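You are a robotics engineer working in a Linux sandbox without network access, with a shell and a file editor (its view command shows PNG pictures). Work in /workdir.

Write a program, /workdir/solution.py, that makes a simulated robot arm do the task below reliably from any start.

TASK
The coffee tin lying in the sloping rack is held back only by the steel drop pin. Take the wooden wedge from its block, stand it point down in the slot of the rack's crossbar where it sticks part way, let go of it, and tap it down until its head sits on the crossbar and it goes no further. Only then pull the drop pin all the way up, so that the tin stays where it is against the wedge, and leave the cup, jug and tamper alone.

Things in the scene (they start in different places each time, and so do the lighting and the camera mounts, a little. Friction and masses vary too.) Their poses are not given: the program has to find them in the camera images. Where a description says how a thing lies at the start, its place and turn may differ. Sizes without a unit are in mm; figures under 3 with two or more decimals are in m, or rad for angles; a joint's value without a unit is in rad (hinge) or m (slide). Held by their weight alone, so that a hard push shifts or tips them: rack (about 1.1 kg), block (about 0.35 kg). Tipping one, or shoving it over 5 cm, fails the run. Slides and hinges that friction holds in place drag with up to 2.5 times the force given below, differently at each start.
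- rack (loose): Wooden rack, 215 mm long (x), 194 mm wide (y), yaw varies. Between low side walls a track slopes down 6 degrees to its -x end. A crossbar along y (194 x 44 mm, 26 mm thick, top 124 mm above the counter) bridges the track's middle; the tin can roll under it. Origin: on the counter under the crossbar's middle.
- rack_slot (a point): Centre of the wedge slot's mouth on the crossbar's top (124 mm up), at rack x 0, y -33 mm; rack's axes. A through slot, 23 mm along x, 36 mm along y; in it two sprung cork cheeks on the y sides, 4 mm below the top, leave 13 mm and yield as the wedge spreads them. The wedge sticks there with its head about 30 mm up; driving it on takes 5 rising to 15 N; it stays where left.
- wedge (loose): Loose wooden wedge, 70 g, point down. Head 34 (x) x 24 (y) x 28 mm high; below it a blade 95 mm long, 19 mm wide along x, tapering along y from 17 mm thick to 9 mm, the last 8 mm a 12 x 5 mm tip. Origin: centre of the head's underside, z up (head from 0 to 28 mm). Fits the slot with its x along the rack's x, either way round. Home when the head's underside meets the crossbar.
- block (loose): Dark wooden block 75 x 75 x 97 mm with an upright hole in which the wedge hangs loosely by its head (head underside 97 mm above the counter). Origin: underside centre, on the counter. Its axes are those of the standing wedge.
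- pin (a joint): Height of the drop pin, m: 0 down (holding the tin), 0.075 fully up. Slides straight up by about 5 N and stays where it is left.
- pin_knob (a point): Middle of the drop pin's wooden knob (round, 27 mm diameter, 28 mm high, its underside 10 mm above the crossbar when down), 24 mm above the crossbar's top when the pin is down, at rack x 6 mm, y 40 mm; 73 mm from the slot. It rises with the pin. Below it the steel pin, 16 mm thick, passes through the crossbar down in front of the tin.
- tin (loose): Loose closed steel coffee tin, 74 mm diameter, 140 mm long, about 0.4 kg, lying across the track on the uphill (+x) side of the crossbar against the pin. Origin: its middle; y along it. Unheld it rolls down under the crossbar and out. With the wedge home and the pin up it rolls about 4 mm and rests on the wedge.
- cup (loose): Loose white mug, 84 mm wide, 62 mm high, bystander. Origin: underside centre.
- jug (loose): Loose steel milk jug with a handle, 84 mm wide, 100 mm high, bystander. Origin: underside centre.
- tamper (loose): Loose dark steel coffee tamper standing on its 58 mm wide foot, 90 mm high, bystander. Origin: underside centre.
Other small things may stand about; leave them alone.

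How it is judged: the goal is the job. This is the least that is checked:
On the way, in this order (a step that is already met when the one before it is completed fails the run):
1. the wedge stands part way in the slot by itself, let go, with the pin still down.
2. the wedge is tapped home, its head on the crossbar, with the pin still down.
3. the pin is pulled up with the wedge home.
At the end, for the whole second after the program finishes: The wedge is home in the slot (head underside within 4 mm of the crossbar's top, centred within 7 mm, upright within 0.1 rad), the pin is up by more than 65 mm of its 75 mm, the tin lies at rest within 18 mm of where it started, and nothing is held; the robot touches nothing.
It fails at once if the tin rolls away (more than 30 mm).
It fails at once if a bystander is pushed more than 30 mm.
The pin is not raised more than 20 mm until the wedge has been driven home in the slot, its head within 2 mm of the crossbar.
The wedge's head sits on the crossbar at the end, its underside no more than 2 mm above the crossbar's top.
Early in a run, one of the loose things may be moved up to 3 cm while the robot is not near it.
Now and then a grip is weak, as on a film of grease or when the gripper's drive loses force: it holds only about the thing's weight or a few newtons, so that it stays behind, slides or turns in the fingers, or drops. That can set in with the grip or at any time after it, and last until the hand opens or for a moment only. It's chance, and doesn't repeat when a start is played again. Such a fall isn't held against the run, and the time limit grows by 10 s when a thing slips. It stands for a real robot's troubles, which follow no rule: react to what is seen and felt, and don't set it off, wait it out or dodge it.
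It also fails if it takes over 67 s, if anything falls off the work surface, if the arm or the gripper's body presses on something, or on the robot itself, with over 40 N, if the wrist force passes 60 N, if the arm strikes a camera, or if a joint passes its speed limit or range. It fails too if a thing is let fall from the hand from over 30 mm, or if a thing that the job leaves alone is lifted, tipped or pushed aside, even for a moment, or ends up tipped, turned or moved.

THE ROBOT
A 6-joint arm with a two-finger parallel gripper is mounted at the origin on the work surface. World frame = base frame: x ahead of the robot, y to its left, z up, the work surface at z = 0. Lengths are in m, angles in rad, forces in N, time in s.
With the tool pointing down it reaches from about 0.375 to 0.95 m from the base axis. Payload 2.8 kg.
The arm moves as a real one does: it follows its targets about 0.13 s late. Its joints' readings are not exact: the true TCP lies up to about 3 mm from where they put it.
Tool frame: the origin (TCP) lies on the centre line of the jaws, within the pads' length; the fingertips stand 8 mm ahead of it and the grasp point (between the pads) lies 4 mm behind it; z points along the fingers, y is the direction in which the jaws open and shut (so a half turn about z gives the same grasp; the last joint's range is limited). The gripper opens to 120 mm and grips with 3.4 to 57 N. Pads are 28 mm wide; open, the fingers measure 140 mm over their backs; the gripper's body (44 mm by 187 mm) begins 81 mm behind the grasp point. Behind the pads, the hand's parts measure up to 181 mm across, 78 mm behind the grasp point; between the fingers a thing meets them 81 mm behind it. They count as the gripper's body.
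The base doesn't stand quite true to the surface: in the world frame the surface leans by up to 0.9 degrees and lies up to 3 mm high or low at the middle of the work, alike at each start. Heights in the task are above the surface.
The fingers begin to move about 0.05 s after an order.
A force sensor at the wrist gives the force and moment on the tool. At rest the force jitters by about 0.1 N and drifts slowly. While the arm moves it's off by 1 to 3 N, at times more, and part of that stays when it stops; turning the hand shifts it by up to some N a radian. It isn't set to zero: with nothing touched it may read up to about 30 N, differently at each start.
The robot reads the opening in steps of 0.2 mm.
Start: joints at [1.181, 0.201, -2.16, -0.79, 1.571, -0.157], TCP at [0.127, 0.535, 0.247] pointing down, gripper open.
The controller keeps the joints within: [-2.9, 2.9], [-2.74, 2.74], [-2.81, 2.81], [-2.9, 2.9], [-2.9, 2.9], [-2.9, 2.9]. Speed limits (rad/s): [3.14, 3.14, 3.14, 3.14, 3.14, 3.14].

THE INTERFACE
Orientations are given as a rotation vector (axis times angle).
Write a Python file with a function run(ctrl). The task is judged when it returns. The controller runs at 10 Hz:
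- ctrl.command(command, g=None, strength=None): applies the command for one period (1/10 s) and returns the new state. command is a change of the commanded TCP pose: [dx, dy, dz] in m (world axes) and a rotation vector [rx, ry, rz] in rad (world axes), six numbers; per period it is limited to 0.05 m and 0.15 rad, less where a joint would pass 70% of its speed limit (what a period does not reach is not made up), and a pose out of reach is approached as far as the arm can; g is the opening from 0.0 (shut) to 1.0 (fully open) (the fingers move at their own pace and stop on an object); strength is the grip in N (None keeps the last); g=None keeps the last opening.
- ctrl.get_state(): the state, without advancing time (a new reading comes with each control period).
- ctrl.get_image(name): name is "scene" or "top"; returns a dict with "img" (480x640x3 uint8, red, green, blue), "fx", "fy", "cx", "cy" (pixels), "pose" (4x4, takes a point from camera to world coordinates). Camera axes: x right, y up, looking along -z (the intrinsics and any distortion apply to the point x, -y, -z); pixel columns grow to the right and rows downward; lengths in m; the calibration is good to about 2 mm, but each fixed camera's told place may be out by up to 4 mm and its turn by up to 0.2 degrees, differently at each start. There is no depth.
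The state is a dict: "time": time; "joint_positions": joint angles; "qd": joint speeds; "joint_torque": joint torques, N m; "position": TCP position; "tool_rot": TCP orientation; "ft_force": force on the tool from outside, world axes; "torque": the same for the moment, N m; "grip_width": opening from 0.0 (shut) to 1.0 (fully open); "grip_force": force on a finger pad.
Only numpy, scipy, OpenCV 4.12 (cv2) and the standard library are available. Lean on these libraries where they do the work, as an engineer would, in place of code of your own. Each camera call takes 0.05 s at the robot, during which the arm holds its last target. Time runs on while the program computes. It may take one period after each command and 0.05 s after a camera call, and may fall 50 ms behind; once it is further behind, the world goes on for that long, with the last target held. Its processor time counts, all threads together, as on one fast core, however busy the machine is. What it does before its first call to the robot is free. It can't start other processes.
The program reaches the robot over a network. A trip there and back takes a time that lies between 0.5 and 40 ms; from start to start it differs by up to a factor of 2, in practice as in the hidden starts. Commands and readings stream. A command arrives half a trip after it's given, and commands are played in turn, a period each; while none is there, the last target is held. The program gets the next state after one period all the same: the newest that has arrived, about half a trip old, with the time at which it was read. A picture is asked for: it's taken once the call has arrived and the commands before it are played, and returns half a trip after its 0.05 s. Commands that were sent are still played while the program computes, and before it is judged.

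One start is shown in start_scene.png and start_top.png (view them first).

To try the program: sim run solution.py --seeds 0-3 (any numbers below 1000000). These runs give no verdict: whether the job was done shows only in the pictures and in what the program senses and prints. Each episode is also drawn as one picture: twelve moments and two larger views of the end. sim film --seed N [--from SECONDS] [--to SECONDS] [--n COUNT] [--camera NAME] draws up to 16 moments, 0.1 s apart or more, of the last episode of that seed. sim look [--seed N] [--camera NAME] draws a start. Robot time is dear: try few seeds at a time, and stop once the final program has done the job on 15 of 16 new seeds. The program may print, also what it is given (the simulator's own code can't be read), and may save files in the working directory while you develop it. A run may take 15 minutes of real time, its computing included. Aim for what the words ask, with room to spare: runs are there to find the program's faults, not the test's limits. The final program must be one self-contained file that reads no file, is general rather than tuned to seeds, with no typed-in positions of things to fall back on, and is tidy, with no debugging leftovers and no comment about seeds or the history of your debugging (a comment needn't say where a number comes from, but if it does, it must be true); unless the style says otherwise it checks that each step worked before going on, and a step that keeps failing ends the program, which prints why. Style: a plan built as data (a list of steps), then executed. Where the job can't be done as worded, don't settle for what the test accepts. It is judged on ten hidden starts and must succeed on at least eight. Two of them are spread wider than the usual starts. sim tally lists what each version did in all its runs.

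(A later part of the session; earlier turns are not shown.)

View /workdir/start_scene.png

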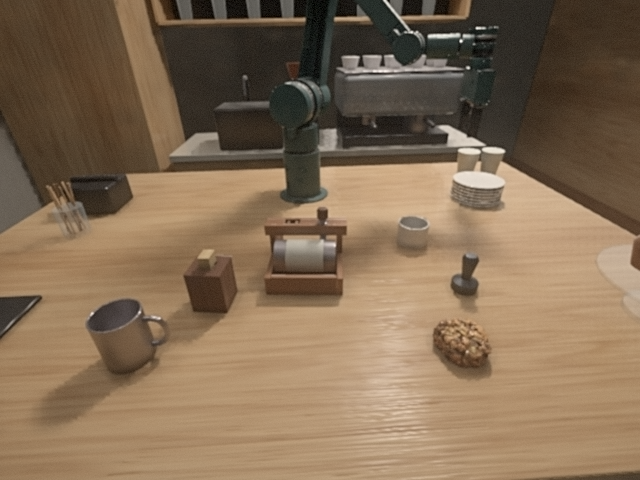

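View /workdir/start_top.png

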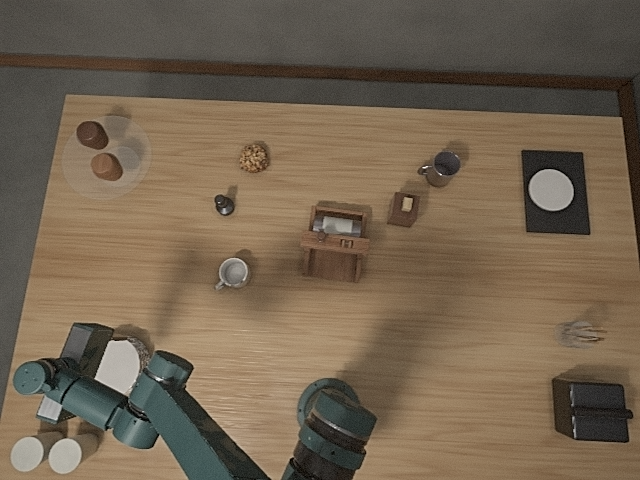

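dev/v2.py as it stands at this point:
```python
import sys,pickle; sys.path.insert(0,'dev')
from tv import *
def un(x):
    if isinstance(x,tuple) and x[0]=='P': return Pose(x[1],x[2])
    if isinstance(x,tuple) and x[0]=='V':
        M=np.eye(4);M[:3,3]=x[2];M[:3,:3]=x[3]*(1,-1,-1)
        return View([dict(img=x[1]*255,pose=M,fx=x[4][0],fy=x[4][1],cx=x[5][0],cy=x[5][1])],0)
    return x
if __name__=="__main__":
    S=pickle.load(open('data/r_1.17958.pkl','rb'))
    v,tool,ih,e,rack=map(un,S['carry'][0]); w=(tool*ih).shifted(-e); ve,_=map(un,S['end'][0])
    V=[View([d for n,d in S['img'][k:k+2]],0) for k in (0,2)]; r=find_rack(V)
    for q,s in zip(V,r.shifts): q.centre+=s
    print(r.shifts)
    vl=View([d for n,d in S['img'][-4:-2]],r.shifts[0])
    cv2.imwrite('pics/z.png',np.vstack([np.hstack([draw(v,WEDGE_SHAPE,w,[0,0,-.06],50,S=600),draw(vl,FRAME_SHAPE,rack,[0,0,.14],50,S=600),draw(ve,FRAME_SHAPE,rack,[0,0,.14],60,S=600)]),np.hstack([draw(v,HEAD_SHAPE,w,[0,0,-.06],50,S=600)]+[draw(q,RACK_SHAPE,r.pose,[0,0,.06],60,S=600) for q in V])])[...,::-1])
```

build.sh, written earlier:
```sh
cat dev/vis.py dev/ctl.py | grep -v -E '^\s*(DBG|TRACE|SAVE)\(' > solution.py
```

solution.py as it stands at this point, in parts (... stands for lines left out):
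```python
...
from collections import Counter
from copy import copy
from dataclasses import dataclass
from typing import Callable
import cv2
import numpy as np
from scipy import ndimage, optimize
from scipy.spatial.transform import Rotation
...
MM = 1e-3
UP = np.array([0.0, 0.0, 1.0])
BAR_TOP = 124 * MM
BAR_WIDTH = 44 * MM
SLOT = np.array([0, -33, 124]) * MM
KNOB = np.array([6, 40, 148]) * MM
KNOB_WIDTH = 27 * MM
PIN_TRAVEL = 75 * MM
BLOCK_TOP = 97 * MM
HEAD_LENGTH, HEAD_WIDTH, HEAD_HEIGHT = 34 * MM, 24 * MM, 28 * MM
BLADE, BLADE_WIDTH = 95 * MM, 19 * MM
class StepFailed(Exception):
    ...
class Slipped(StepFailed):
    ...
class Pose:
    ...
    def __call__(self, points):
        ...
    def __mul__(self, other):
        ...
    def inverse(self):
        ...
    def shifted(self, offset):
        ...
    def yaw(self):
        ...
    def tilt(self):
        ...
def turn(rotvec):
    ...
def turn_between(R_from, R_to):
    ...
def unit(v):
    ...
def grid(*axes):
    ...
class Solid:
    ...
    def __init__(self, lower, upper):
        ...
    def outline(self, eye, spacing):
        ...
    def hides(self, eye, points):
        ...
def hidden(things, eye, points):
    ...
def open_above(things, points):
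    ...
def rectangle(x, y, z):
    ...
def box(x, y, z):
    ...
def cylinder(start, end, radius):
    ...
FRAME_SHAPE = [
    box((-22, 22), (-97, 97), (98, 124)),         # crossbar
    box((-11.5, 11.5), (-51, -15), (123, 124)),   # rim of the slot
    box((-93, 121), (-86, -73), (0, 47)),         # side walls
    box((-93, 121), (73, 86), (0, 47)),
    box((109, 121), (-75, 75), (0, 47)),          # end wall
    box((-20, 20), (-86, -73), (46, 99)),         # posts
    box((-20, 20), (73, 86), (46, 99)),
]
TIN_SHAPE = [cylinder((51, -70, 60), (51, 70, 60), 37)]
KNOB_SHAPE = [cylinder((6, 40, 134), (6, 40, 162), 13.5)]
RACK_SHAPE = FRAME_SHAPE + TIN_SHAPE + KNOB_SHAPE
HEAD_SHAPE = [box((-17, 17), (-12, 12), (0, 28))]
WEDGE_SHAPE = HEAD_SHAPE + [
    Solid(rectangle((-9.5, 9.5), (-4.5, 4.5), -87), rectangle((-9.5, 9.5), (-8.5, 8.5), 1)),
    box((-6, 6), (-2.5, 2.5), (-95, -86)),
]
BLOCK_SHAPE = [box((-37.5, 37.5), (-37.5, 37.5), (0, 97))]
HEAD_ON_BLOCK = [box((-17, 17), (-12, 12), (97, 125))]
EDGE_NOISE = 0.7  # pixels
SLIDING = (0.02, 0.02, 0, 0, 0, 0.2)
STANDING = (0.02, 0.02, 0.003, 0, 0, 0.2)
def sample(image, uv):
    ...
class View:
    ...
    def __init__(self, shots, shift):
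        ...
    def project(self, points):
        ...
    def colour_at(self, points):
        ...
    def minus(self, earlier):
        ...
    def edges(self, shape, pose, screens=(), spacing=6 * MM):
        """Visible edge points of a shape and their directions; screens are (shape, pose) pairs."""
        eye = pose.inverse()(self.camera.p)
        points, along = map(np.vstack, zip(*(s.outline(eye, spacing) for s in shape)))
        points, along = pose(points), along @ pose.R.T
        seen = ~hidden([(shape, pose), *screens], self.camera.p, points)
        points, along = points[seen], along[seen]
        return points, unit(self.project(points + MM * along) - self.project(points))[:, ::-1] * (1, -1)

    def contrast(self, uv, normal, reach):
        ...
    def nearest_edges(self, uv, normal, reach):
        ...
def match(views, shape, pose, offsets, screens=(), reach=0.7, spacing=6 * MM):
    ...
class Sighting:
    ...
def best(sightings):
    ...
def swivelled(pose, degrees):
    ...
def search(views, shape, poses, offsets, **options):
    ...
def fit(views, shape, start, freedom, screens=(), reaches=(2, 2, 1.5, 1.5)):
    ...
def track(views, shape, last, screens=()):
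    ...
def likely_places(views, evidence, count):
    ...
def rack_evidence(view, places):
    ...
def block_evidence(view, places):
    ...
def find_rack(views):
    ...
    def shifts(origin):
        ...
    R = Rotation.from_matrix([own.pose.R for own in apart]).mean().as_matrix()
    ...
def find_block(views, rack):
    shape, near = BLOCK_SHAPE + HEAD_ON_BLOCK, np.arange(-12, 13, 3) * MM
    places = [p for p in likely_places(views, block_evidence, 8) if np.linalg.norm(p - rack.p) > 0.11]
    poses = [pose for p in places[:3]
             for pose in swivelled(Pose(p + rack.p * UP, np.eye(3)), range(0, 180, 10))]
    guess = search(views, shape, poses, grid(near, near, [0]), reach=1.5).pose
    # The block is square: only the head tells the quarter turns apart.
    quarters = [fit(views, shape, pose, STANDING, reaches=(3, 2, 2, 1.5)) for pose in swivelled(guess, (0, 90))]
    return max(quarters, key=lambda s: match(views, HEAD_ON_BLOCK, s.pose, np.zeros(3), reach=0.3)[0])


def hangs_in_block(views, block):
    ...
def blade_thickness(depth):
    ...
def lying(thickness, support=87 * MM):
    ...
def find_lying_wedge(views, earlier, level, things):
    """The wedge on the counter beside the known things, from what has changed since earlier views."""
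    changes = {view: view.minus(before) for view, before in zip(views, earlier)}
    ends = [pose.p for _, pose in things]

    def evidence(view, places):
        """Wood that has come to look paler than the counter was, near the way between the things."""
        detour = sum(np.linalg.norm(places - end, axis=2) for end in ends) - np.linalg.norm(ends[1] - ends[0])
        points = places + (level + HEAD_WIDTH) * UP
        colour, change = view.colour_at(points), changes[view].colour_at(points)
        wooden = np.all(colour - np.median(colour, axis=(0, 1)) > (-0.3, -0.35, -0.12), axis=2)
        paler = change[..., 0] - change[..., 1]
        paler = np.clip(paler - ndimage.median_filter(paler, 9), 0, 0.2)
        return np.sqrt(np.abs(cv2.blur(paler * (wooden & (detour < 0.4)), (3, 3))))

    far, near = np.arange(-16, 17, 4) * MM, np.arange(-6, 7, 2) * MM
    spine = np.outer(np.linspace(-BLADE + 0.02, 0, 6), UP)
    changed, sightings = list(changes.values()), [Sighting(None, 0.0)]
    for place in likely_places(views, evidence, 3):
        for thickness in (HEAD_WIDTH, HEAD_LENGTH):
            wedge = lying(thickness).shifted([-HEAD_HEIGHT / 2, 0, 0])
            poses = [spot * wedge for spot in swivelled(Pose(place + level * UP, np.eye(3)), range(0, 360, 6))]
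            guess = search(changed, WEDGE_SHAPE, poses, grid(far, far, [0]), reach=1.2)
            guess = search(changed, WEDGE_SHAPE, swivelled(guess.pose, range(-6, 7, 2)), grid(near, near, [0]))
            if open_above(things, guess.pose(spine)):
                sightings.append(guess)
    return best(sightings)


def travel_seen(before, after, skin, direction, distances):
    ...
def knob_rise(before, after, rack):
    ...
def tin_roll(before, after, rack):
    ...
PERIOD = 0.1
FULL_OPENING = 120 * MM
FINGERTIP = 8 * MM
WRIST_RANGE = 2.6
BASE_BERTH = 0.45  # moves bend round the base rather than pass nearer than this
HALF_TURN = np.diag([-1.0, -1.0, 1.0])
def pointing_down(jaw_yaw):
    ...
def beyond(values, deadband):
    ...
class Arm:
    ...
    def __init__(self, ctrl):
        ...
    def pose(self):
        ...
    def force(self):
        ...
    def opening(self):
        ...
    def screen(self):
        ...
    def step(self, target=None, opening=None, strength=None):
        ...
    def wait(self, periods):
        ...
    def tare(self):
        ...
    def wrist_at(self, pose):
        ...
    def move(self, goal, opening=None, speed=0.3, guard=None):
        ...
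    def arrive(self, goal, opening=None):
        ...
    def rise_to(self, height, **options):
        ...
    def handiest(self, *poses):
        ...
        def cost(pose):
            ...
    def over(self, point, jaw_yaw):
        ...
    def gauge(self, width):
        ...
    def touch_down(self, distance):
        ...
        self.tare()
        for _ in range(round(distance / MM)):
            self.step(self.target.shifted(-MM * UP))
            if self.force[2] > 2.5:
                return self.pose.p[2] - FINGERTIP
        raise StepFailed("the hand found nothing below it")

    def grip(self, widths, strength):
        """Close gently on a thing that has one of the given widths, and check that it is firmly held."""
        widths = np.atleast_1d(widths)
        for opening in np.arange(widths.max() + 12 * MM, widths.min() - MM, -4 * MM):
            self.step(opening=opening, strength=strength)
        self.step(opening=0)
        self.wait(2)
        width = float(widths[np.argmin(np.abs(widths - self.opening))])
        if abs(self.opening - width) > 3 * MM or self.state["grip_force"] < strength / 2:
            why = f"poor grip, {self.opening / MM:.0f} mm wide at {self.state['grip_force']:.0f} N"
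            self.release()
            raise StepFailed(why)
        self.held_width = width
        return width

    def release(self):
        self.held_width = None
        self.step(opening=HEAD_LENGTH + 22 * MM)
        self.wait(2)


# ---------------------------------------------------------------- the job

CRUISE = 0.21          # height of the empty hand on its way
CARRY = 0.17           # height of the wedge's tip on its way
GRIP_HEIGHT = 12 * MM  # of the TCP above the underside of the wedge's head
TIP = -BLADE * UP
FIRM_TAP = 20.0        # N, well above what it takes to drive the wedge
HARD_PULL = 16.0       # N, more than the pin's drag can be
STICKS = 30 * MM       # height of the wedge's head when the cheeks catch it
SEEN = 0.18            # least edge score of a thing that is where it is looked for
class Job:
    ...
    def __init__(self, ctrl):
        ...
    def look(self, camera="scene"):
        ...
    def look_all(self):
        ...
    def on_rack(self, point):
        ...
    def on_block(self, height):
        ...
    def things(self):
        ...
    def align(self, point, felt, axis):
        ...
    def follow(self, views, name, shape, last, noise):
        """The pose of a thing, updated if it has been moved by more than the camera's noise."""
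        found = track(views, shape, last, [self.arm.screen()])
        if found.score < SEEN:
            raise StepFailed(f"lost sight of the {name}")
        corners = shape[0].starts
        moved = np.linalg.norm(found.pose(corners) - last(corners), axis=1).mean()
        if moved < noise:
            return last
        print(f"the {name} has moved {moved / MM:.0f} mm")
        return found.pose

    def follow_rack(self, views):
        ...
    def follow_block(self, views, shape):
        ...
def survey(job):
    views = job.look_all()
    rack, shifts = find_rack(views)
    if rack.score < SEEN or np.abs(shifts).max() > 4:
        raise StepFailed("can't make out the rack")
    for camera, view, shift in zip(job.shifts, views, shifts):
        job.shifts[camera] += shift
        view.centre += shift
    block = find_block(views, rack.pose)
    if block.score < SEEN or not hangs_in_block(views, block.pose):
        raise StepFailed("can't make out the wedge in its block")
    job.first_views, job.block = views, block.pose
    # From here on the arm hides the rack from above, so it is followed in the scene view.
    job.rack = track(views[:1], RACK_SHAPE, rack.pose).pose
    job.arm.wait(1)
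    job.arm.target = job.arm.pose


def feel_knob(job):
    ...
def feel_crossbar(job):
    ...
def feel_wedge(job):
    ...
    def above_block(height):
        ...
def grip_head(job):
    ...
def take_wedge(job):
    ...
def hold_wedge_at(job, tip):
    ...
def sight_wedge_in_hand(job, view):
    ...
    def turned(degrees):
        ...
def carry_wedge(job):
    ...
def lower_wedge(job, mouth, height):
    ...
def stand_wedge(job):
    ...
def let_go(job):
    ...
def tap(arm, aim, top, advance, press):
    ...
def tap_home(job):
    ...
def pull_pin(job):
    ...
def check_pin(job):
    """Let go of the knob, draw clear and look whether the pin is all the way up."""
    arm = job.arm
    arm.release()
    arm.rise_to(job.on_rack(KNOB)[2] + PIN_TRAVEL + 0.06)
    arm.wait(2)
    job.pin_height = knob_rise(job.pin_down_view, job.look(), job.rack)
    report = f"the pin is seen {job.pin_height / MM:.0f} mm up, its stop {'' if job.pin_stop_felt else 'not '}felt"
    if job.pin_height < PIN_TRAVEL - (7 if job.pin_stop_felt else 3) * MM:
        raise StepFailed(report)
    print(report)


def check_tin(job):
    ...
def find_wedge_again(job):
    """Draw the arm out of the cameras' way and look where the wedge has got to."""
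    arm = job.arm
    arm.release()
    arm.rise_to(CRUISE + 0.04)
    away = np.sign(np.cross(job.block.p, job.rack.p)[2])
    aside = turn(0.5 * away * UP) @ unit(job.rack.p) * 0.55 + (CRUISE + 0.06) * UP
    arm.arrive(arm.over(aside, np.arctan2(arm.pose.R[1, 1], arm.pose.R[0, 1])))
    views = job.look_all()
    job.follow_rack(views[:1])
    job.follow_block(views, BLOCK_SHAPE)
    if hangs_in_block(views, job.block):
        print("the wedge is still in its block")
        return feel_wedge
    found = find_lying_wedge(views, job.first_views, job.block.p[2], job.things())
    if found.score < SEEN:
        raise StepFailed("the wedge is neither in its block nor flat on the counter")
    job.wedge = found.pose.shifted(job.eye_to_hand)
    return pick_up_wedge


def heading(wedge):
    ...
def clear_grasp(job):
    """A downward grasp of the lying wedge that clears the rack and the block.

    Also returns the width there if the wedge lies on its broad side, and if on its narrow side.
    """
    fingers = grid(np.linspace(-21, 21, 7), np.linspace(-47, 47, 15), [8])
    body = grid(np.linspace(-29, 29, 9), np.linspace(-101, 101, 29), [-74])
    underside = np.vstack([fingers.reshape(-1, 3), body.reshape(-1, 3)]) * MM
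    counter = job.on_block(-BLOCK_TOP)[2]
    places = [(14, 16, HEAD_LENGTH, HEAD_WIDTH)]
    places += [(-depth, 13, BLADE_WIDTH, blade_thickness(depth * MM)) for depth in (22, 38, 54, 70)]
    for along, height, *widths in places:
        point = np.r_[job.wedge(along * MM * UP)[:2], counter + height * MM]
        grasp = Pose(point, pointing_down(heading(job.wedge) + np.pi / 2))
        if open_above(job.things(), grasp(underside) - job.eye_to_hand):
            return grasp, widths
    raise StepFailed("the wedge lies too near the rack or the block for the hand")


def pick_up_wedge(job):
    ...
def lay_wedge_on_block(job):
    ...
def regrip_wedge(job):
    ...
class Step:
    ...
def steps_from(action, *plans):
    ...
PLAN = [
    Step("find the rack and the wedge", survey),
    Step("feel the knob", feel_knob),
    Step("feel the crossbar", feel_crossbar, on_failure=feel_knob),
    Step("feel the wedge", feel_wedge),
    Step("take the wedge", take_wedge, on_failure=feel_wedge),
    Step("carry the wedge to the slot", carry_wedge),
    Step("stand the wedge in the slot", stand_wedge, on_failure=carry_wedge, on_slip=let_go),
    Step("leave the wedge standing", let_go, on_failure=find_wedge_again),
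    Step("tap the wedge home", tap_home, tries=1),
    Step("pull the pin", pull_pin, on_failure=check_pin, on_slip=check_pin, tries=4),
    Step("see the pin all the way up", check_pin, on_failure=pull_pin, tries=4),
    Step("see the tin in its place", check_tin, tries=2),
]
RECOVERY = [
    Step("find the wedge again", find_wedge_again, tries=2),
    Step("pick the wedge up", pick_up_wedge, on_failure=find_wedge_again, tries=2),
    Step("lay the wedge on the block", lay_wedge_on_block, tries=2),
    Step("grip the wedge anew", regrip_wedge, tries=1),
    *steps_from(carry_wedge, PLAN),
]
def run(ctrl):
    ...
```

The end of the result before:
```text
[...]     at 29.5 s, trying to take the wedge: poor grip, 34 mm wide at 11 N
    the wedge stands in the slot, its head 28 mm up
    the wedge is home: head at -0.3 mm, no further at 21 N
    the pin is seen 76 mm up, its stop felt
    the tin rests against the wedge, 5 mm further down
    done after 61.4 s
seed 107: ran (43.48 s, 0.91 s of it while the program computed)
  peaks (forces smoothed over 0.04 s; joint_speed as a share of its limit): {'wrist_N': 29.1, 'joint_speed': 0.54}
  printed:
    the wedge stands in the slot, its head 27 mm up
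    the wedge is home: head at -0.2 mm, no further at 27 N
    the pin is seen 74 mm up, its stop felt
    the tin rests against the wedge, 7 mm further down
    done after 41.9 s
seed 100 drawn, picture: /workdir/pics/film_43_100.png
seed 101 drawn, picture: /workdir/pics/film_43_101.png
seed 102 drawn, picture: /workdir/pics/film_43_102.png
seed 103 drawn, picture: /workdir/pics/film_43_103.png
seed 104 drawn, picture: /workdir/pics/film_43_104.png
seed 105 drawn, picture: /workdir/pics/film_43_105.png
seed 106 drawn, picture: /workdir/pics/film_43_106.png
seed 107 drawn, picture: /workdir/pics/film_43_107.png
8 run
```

```bash
cd /workdir; python3 - <<'E'
def rep(a,b,new):
    global s
    i=s.index(a); j=s.index(b,i); s=s[:i]+new+s[j:]
def sub(a,b):
    global s
    assert a in s,a; s=s.replace(a,b)
s=open('dev/ctl.py').read()
rep('    def grip(self','    def release','''    def grip(self, widths, strength):
        """Close gently on a thing that has one of the given widths, and return which it has.

        A grip that is felt to be weak is opened and taken again.
        """
        widths = np.atleast_1d(widths)
        for _ in range(3):
            for opening in np.arange(widths.max() + 12 * MM, widths.min() - MM, -4 * MM):
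                self.step(opening=opening, strength=strength)
            self.step(opening=0)
            self.wait(2)
            opening, force = self.opening, self.state["grip_force"]
            width = float(widths[np.argmin(np.abs(widths - opening))])
            fits = abs(opening - width) < 3 * MM
            if fits and force > strength / 2:
                self.held_width = width
                return width
            self.release()
            if not fits:
                raise StepFailed(f"the fingers closed to {opening / MM:.0f} mm, not {width / MM:.0f} mm")
            print(f"weak grip: {force:.0f} N of {strength} N")
        raise StepFailed("the grip stays weak")

''')
rep('''    report = f"the pin''','    if job.pin_height <','''    stop = "felt" if job.pin_stop_felt else "not felt"
    report = f"the pin is seen {job.pin_height / MM:.0f} mm up, its stop {stop}"
''')
sub('print(f"the {name} has moved {moved / MM:.0f} mm")','print(f"the {name} is now seen {moved / MM:.0f} mm from where it was")')
sub('''    if found.score < SEEN:
        raise StepFailed("the wedge is neither''','''    if found.score < 1.2 * SEEN:
        raise StepFailed("the wedge is neither''')
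sub("    job.arm.wait(1)\n    job.arm.target = job.arm.pose\n","    # The arm has settled by now, so its pose is the one the controller holds as its target.\n    job.arm.wait(1)\n    job.arm.target = job.arm.pose\n")
sub("    places = [(14, 16,","    # Along the wedge and above the counter, in mm: the head first, then down the blade.\n    places = [(14, 16,")
open('dev/ctl.py','w').write(s)
s=open('dev/vis.py').read()
sub("reaches=(3, 2, 2, 1.5)) for pose","reaches=(3, 2, 2, 1.5))\n                for pose")
sub("            poses = [spot * wedge for spot in swivelled(Pose(place + level * UP, np.eye(3)), range(0, 360, 6))]\n            guess = search(changed, WEDGE_SHAPE, poses,","            poses = [spot * wedge for spot in spots]\n            guess = search(changed, WEDGE_SHAPE, poses,")
sub("        for thickness in (HEAD_WIDTH, HEAD_LENGTH):","        spots = swivelled(Pose(place + level * UP, np.eye(3)), range(0, 360, 6))\n        for thickness in (HEAD_WIDTH, HEAD_LENGTH):")
sub("            guess = search(changed, WEDGE_SHAPE, swivelled(guess.pose, range(-6, 7, 2)),","            poses = swivelled(guess.pose, range(-6, 7, 2))\n            guess = search(changed, WEDGE_SHAPE, poses,")
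sub("Visible edge points of a shape and their directions; screens are (shape, pose) pairs.","A shape's visible edge points and their normals in the picture; screens are (shape, pose).")
open('dev/vis.py','w').write(s)
E
sh dev/build.sh; awk 'length>110' solution.py; grep -n -i -E 'seed|DBG|pickle|open\(' solution.py
OMP_NUM_THREADS=1 python3 - <<'E'
import glob,pickle
from solution import *
np.set_printoptions(precision=1,suppress=True,linewidth=200); rng=np.random.default_rng(0)
for f in sorted(glob.glob('data/r_*.pkl')):
    S=pickle.load(open(f,'rb')); I=[d for n,d in S['img']]
    V=[View(I[0:2],0),View(I[2:4],0)]; r,sh=find_rack(V)
    for v,s in zip(V,sh): v.centre+=s
    b=find_block(V,r.pose).pose; r=track(V[:1],RACK_SHAPE,r.pose).pose; out=[]
    for shape,p,k in((BLOCK_SHAPE+HEAD_ON_BLOCK,b,6),(RACK_SHAPE,r,8)):
        v=View(I[k:k+2],sh[0]); e=[]
        for a in np.arange(8)*np.pi/4:
            q=swivelled(p.shifted(.03*np.array([np.cos(a),np.sin(a),0])),[rng.uniform(-15,15)])[0]
            t=track([v],shape,q).pose; e.append([*(t.p-p.p)[:2]*1e3,np.degrees(turn_between(p.R,t.R)[2])])
        out.append(np.abs(e).max(0))
    print(f,*out)
E
```

```text
data/r_1.17415.pkl [2.3 1.  6.8] [0.4 0.2 0.2]
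data/r_1.17958.pkl [0.  0.3 0.3] [0.5 0.1 0.1]
data/r_1.18073.pkl [0.8 1.3 5.4] [0.1 0.5 0.1]
data/r_1.18130.pkl [0.8 0.8 1.5] [0.7 0.3 0.3]
data/r_1.18488.pkl [1.8 3.  0.9] [0.5 0.5 0.1]
data/r_1.19581.pkl [1.2 1.6 0.4] [0.5 0.1 0.1]
data/r_1.19804.pkl [0.2 0.3 0.7] [0.3 0.3 0.2]
data/r_1.19946.pkl [1.1 0.9 2.2] [1.2 0.6 0.3]
data/r_1.21152.pkl [0.4 0.3 3.5] [0.8 0.1 0.1]
```

```bash
cd /workdir; sim run solution.py --seeds 200-207 | tee dev/f1.txt
```

```text
seed 200: ran (45.62 s, 0.94 s of it while the program computed)
  peaks (forces smoothed over 0.04 s; joint_speed as a share of its limit): {'wrist_N': 22.37, 'joint_speed': 0.46}
  printed:
    the wedge stands in the slot, its head 28 mm up
    the wedge is home: head at -0.2 mm, no further at 21 N
    the pin is seen 76 mm up, its stop felt
    the tin rests against the wedge, 8 mm further down
    done after 44.1 s
seed 201: ran (46.32 s, 0.93 s of it while the program computed)
  peaks (forces smoothed over 0.04 s; joint_speed as a share of its limit): {'wrist_N': 23.17, 'joint_speed': 0.64}
  printed:
    the wedge stands in the slot, its head 29 mm up
    the wedge is home: head at -0.2 mm, no further at 21 N
    the pin is seen 76 mm up, its stop felt
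    the tin rests against the wedge, 7 mm further down
    done after 44.8 s
seed 202: ran (44.72 s, 0.87 s of it while the program computed)
  peaks (forces smoothed over 0.04 s; joint_speed as a share of its limit): {'wrist_N': 22.79, 'joint_speed': 0.5}
  printed:
    the wedge stands in the slot, its head 27 mm up
    the wedge is home: head at -0.2 mm, no further at 22 N
    the pin is seen 75 mm up, its stop felt
    the tin rests against the wedge, 7 mm further down
    done after 43.2 s
seed 203: ran (46.43 s, 0.88 s of it while the program computed)
  peaks (forces smoothed over 0.04 s; joint_speed as a share of its limit): {'wrist_N': 21.73, 'joint_speed': 0.47}
  printed:
    the wedge stands in the slot, its head 28 mm up
    the wedge is home: head at -0.2 mm, no further at 20 N
    the pin is seen 75 mm up, its stop felt
    the tin rests against the wedge, 4 mm further down
    done after 44.9 s
seed 204: ran (44.88 s, 0.99 s of it while the program computed)
  peaks (forces smoothed over 0.04 s; joint_speed as a share of its limit): {'wrist_N': 22.55, 'joint_speed': 0.46}
  printed:
    the block is now seen 6 mm from where it was
    the wedge stands in the slot, its head 28 mm up
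    the wedge is home: head at -0.2 mm, no further at 20 N
    the pin is seen 76 mm up, its stop felt
    the tin rests against the wedge, 7 mm further down
    done after 43.3 s
seed 205: ran (62.75 s, 0.96 s of it while the program computed)
  peaks (forces smoothed over 0.04 s; joint_speed as a share of its limit): {'wrist_N': 23.47, 'joint_speed': 0.46}
  printed:
    the wedge met the rim of the slot
    the wedge met the rim of the slot
    the wedge met the rim of the slot
    the wedge met the rim of the slot
    the wedge met the rim of the slot
    at 34.0 s, trying to stand the wedge in the slot: the wedge won't enter the slot
    the wedge met the rim of the slot
    the wedge met the rim of the slot
    the wedge stands in the slot, its head 25 mm up
    the wedge is home: head at -0.2 mm, no further at 22 N
    the pin is seen 77 mm up, its stop felt
    the tin rests against the wedge, 6 mm further down
    done after 61.2 s
seed 206: ran (43.43 s, 0.96 s of it while the program computed)
  peaks (forces smoothed over 0.04 s; joint_speed as a share of its limit): {'wrist_N': 23.33, 'joint_speed': 0.53}
  printed:
    the wedge stands in the slot, its head 28 mm up
    the wedge is home: head at -0.2 mm, no further at 22 N
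    the pin is seen 75 mm up, its stop felt
    the tin rests against the wedge, 9 mm further down
    done after 41.9 s
seed 207: ran (49.64 s, 0.97 s of it while the program computed)
  peaks (forces smoothed over 0.04 s; joint_speed as a share of its limit): {'wrist_N': 25.5, 'joint_speed': 0.69}
  printed:
    the block is now seen 5 mm from where it was
    at 16.9 s, trying to feel the wedge: the fingers found nothing between them
    the wedge stands in the slot, its head 29 mm up
    the wedge is home: head at -0.2 mm, no further at 23 N
    the pin is seen 78 mm up, its stop felt
    the tin rests against the wedge, 8 mm further down
    done after 48.1 s
seed 200 drawn, picture: /workdir/pics/film_51_200.png
seed 201 drawn, picture: /workdir/pics/film_51_201.png
seed 202 drawn, picture: /workdir/pics/film_51_202.png
seed 203 drawn, picture: /workdir/pics/film_51_203.png
seed 204 drawn, picture: /workdir/pics/film_51_204.png
seed 205 drawn, picture: /workdir/pics/film_51_205.png
seed 206 drawn, picture: /workdir/pics/film_51_206.png
seed 207 drawn, picture: /workdir/pics/film_51_207.png
8 run
```

```bash
cd /workdir; (cat dev/vis.py; sed 's/^\(\s*\)push = self.force @ jaw/&\n\1TRACE("gauge", gap \/ MM, push, self.state["grip_force"], self.pose.p @ jaw \/ MM)/' dev/ctl.py; cat dev/dbg.py; echo VERBOSE=1) > dev/exp.py; sim run dev/exp.py --seeds 205,207 > dev/log4.txt; grep -v -E '^    (tap |lower \[|pin -?[0-9])' dev/log4.txt;  grep -B4 lowered dev/log4.txt | head -40
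```

```text
seed 205: ran (48.13 s, 0.97 s of it while the program computed)
  peaks (forces smoothed over 0.04 s; joint_speed as a share of its limit): {'wrist_N': 23.72, 'joint_speed': 0.46}
  printed:
    == find the rack and the wedge 0.10
    survey [650.3 139.9   0.5] -10.83 0.44 [ 343.9 -307.     6. ] 172.63 0.49
    == feel the knob 1.23
    rack [ 0. -0.  0.] -0.02 0.36
    gauge 8.44 0.31 0.00 -304.43
    gauge 7.46 0.09 0.00 -304.45
    gauge 6.48 -0.02 0.00 -304.21
    gauge 5.50 0.07 0.00 -303.96
    gauge 4.52 0.18 0.00 -303.94
    gauge 3.44 0.25 0.00 -303.99
    gauge 2.46 0.29 0.00 -303.94
    gauge 1.48 -0.78 0.32 -304.26
    gauge 0.50 -2.74 1.43 -305.02
    == feel the crossbar 5.85
    gauge 8.46 -0.01 0.00 611.45
    gauge 7.48 -0.26 0.00 611.37
    gauge 6.50 -0.53 0.00 610.68
    gauge 5.52 -0.32 0.00 610.56
    gauge 4.44 -0.29 0.00 610.51
    gauge 3.46 -0.24 0.00 610.53
    gauge 2.48 -0.43 0.00 610.50
    gauge 1.50 -0.20 0.00 610.52
    gauge 0.52 2.94 1.45 610.90
    eye_to_hand [ 1.3  1.9 -2.2]
    == feel the wedge 13.25
    block [-1.6 -1.3 -0. ] 1.37 0.45
    gauge 8.37 0.42 0.00 257.76
    gauge 7.49 0.16 0.00 257.67
    gauge 6.51 0.29 0.00 257.62
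    gauge 5.43 0.56 0.00 257.61
    gauge 4.45 0.35 0.00 257.40
    gauge 3.47 0.31 0.06 257.44
    gauge 2.49 0.18 0.10 257.43
    gauge 1.51 -0.01 0.11 257.43
    gauge 0.44 0.27 0.12 257.43
    gauge 0.05 -0.03 3.99 257.43
    wedge y -0.79
    == take the wedge 17.68
    == carry the wedge to the slot 22.38
    rack [-0.5 -0.5  0. ] 0.12 0.36
    in hand 0.44 0.44 [-0.7 -3.7  6.1]
    == stand the wedge in the slot 24.60
    lowered 30.53 [  1.4  -0.1 -64.5] [-1.3  0.3  5.8]
    == leave the wedge standing 29.07
    the wedge stands in the slot, its head 28 mm up
    == tap the wedge home 32.19
    the wedge is home: head at -0.2 mm, no further at 22 N
    == pull the pin 39.19
    pulled -0.31 5.74 8.28 True
    == see the pin all the way up 45.49
    the pin is seen 77 mm up, its stop felt
    == see the tin in its place 46.59
    the tin rests against the wedge, 6 mm further down
    done after 46.6 s
    TAG 1.17586
seed 207: ran (49.55 s, 0.88 s of it while the program computed)
  peaks (forces smoothed over 0.04 s; joint_speed as a share of its limit): {'wrist_N': 25.5, 'joint_speed': 0.69}
  printed:
    == find the rack and the wedge 0.10
    survey [600.2 125.1  -0.7] 2.38 0.43 [ 366.8 -206.4    4. ] 159.40 0.46
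    == feel the knob 1.14
    rack [-0.1  0.2  0. ] -0.10 0.31
    gauge 8.44 0.11 0.00 -146.49
    gauge 7.46 0.15 0.00 -146.45
    gauge 6.48 0.40 0.00 -146.42
    gauge 5.50 0.21 0.00 -146.42
    gauge 4.52 0.25 0.00 -146.44
    gauge 3.44 0.49 0.00 -146.42
    gauge 2.46 0.19 0.00 -146.43
    gauge 1.48 0.27 0.00 -146.43
    gauge 0.50 0.41 0.23 -146.60
    gauge -0.08 -1.19 4.00 -147.00
    == feel the crossbar 5.75
    gauge 8.46 -0.13 0.00 -605.85
    gauge 7.48 0.44 0.00 -605.00
    gauge 6.50 0.25 0.00 -604.97
    gauge 5.52 0.21 0.00 -604.86
    gauge 4.44 0.41 0.00 -604.85
    gauge 3.46 -0.66 0.51 -604.85
    gauge 2.48 -2.85 1.54 -605.17
    eye_to_hand [ 3.1  1.5 -0.6]
    == feel the wedge 12.75
    block [-1.1 -0.6 -0. ] 5.70 0.43
    the block is now seen 5 mm from where it was
    gauge 8.37 -0.01 0.00 102.43
    gauge 7.49 0.02 0.00 102.29
    gauge 6.51 -0.06 0.00 102.21
    gauge 5.43 -0.08 0.00 101.97
    gauge 4.45 0.02 0.00 101.96
    gauge 3.47 -0.01 0.00 101.95
    gauge 2.49 0.16 0.09 101.97
    gauge 1.51 -0.07 0.09 101.97
    gauge 0.63 -0.03 3.87 101.97
    gauge 0.63 0.31 3.87 101.98
    gauge 0.63 0.14 3.87 101.98
    at 16.8 s, trying to feel the wedge: the fingers found nothing between them
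    == feel the wedge 16.77
    block [-2.4  1.4 -0. ] 1.42 0.41
    gauge 8.37 -0.11 0.00 102.13
    gauge 7.49 -0.12 0.00 102.09
    gauge 6.51 0.03 0.00 102.06
    gauge 5.43 -0.04 0.00 102.03
    gauge 4.45 0.26 0.00 102.02
    gauge 3.47 0.16 0.00 102.02
    gauge 2.49 0.05 0.00 101.90
    gauge 1.51 0.29 0.00 101.91
    gauge 0.44 0.13 0.15 101.84
    gauge 0.14 -0.44 3.94 101.84
    wedge y -1.53
    == take the wedge 20.38
    == carry the wedge to the slot 25.08
    rack [-0.8  0.   0. ] -0.23 0.30
    in hand 0.29 0.29 [0. 0. 6.]
    == stand the wedge in the slot 26.80
    lowered 31.79 [  1.1  -0.  -63.2] [-1.3  2.3  4.8]
    == leave the wedge standing 31.18
    the wedge stands in the slot, its head 29 mm up
    == tap the wedge home 34.31
    the wedge is home: head at -0.2 mm, no further at 21 N
    == pull the pin 40.61
    pulled -0.99 8.36 11.83 True
    == see the pin all the way up 47.01
    the pin is seen 78 mm up, its stop felt
    == see the tin in its place 48.01
    the tin rests against the wedge, 8 mm further down
    done after 48.0 s
    TAG 1.20160
seed 205 drawn, picture: /workdir/pics/film_53_205.png
seed 207 drawn, picture: /workdir/pics/film_53_207.png
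2 run
    lower [ -0.2  -0.  -59. ] [-0.1 -0.4  0.9]
    lower [ -0.2  -0.2 -61.4] [-0.3  0.5  1.3]
    lower [  0.5  -0.2 -62.4] [-0.9  0.6  3.1]
    lower [  0.9  -0.2 -63.5] [-1.3  0.3  5.8]
    lowered 30.53 [  1.4  -0.1 -64.5] [-1.3  0.3  5.8]
--
    lower [ -0.1   0.2 -55.1] [0.4 0.7 0.6]
    lower [ -0.1   0.  -58.9] [-0.8  1.8  1.5]
    lower [  0.  -0. -61.] [-0.7  2.   3.2]
    lower [  0.6  -0.  -62.1] [-1.3  2.3  4.8]
    lowered 31.79 [  1.1  -0.  -63.2] [-1.3  2.3  4.8]
```

View /workdir/pics/film_51_205.png

```bash
cd /workdir; cat > dev/v6.py <<'E'
import sys,glob; sys.path.insert(0,'dev')
from v2 import *
hand=[box((-14, 14), (17, 29), (-85, 8)), box((-14, 14), (-29, -17), (-85, 8))]
for f in sorted(glob.glob('data/r_*.pkl')):
    S=pickle.load(open(f,'rb'))
    v,tool,ih,e,rack=map(un,S['carry'][0]); tool=tool.shifted(-e); scr=[(hand,tool)]
    first=View([d for n,d in S['img'][:2]],0); dv=v.minus(first)
    w=tool*ih; slides = np.outer(np.arange(-12, 7, 3) * MM, UP)
    P=lambda D:[tool * Pose(np.zeros(3), turn([0, a, 0])) * ih for a in np.radians(D)]
    err=lambda s:((s.pose(TIP)-w(TIP))@rack.R*1e3)[1:]
    out=[]
    for vs in([v],[dv],[v,dv]):
        m=search(vs,WEDGE_SHAPE,P(np.arange(-15,15,.5)),slides,screens=scr,spacing=4*MM)
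        g=fit(vs,WEDGE_SHAPE,m.pose,(0,2*MM,4*MM,.1,0,0),scr)
        out+=[err(m),err(g),'|']
    rat=[m.score/search(vs,WEDGE_SHAPE,P(np.arange(-1,1.1,.5)+d),slides,screens=scr,spacing=4*MM).score for d in(-8,-5,-3,0,3,5,8)]
    print(f[7:14],'slant' if tool.R[2,2]>-.9 else '     ',*out,np.round(np.array(rat)*100))
E
python3 dev/v6.py
python3 -c "
import cv2,numpy as np
a=cv2.imread('pics/film_51_205.png');b=cv2.imread('pics/film_53_205.png')
c=lambda im,k:cv2.resize(im[k//4*225+50:k//4*225+150,k%4*300+140:k%4*300+210],None,fx=5,fy=5,interpolation=cv2.INTER_CUBIC)
cv2.imwrite('pics/z.png',np.hstack([c(a,k) for k in(5,6,7,8)]+[c(b,6)]))"
```

View /workdir/pics/z.png

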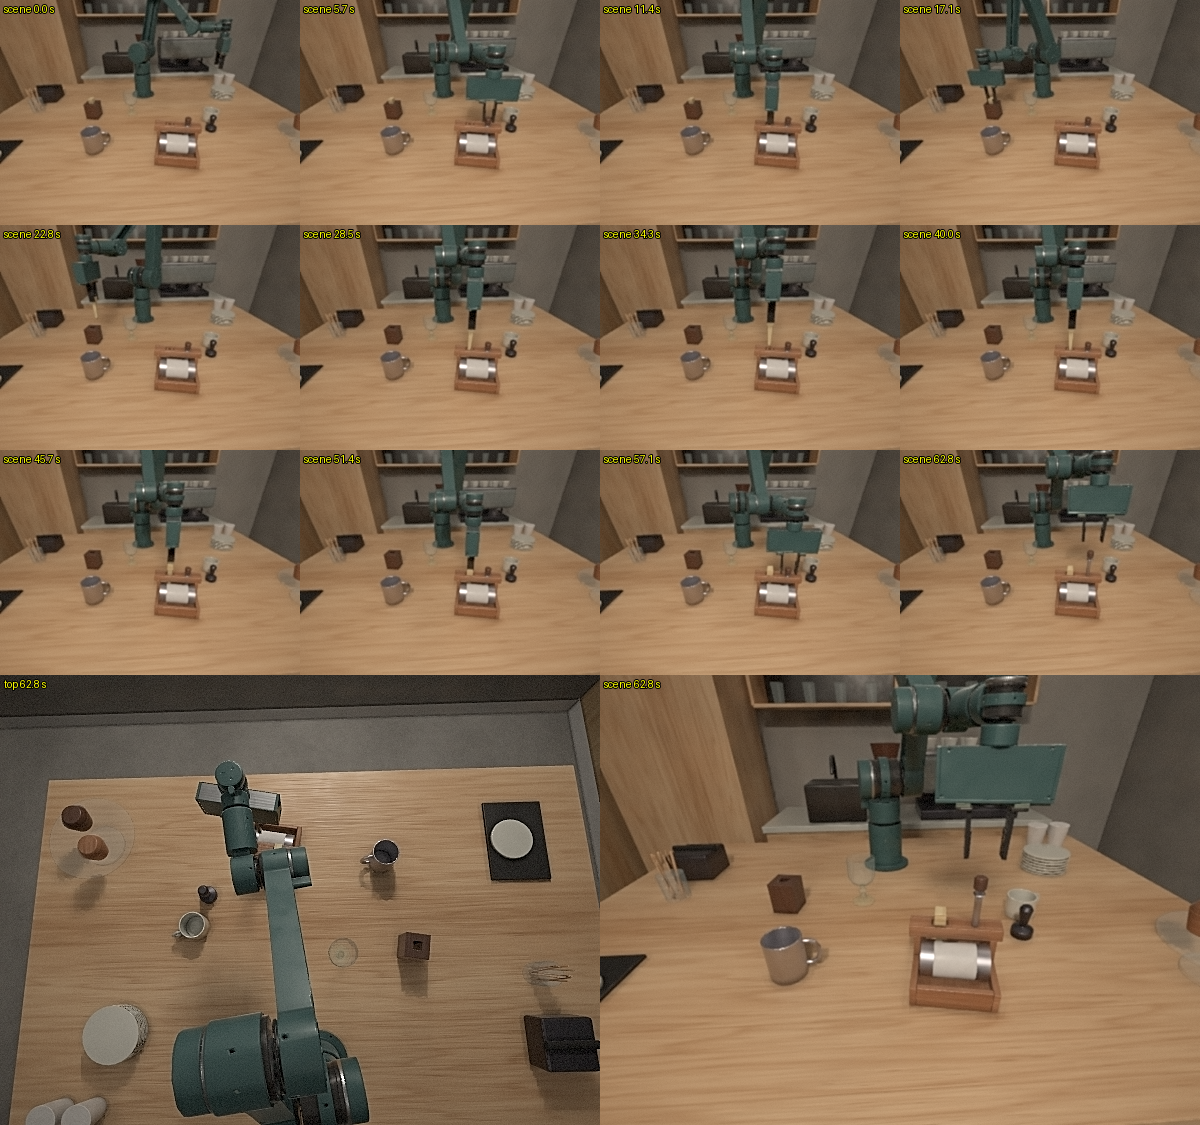

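```text
Traceback (most recent call last):
  File "/workdir/dev/v6.py", line 15, in <module>
    out+=[err(m),err(g),'|']
          ~~~^^^
  File "/workdir/dev/v6.py", line 10, in <lambda>
    err=lambda s:((s.pose(TIP)-w(TIP))@rack.R*1e3)[1:]
                          ^^^
NameError: name 'TIP' is not defined
```

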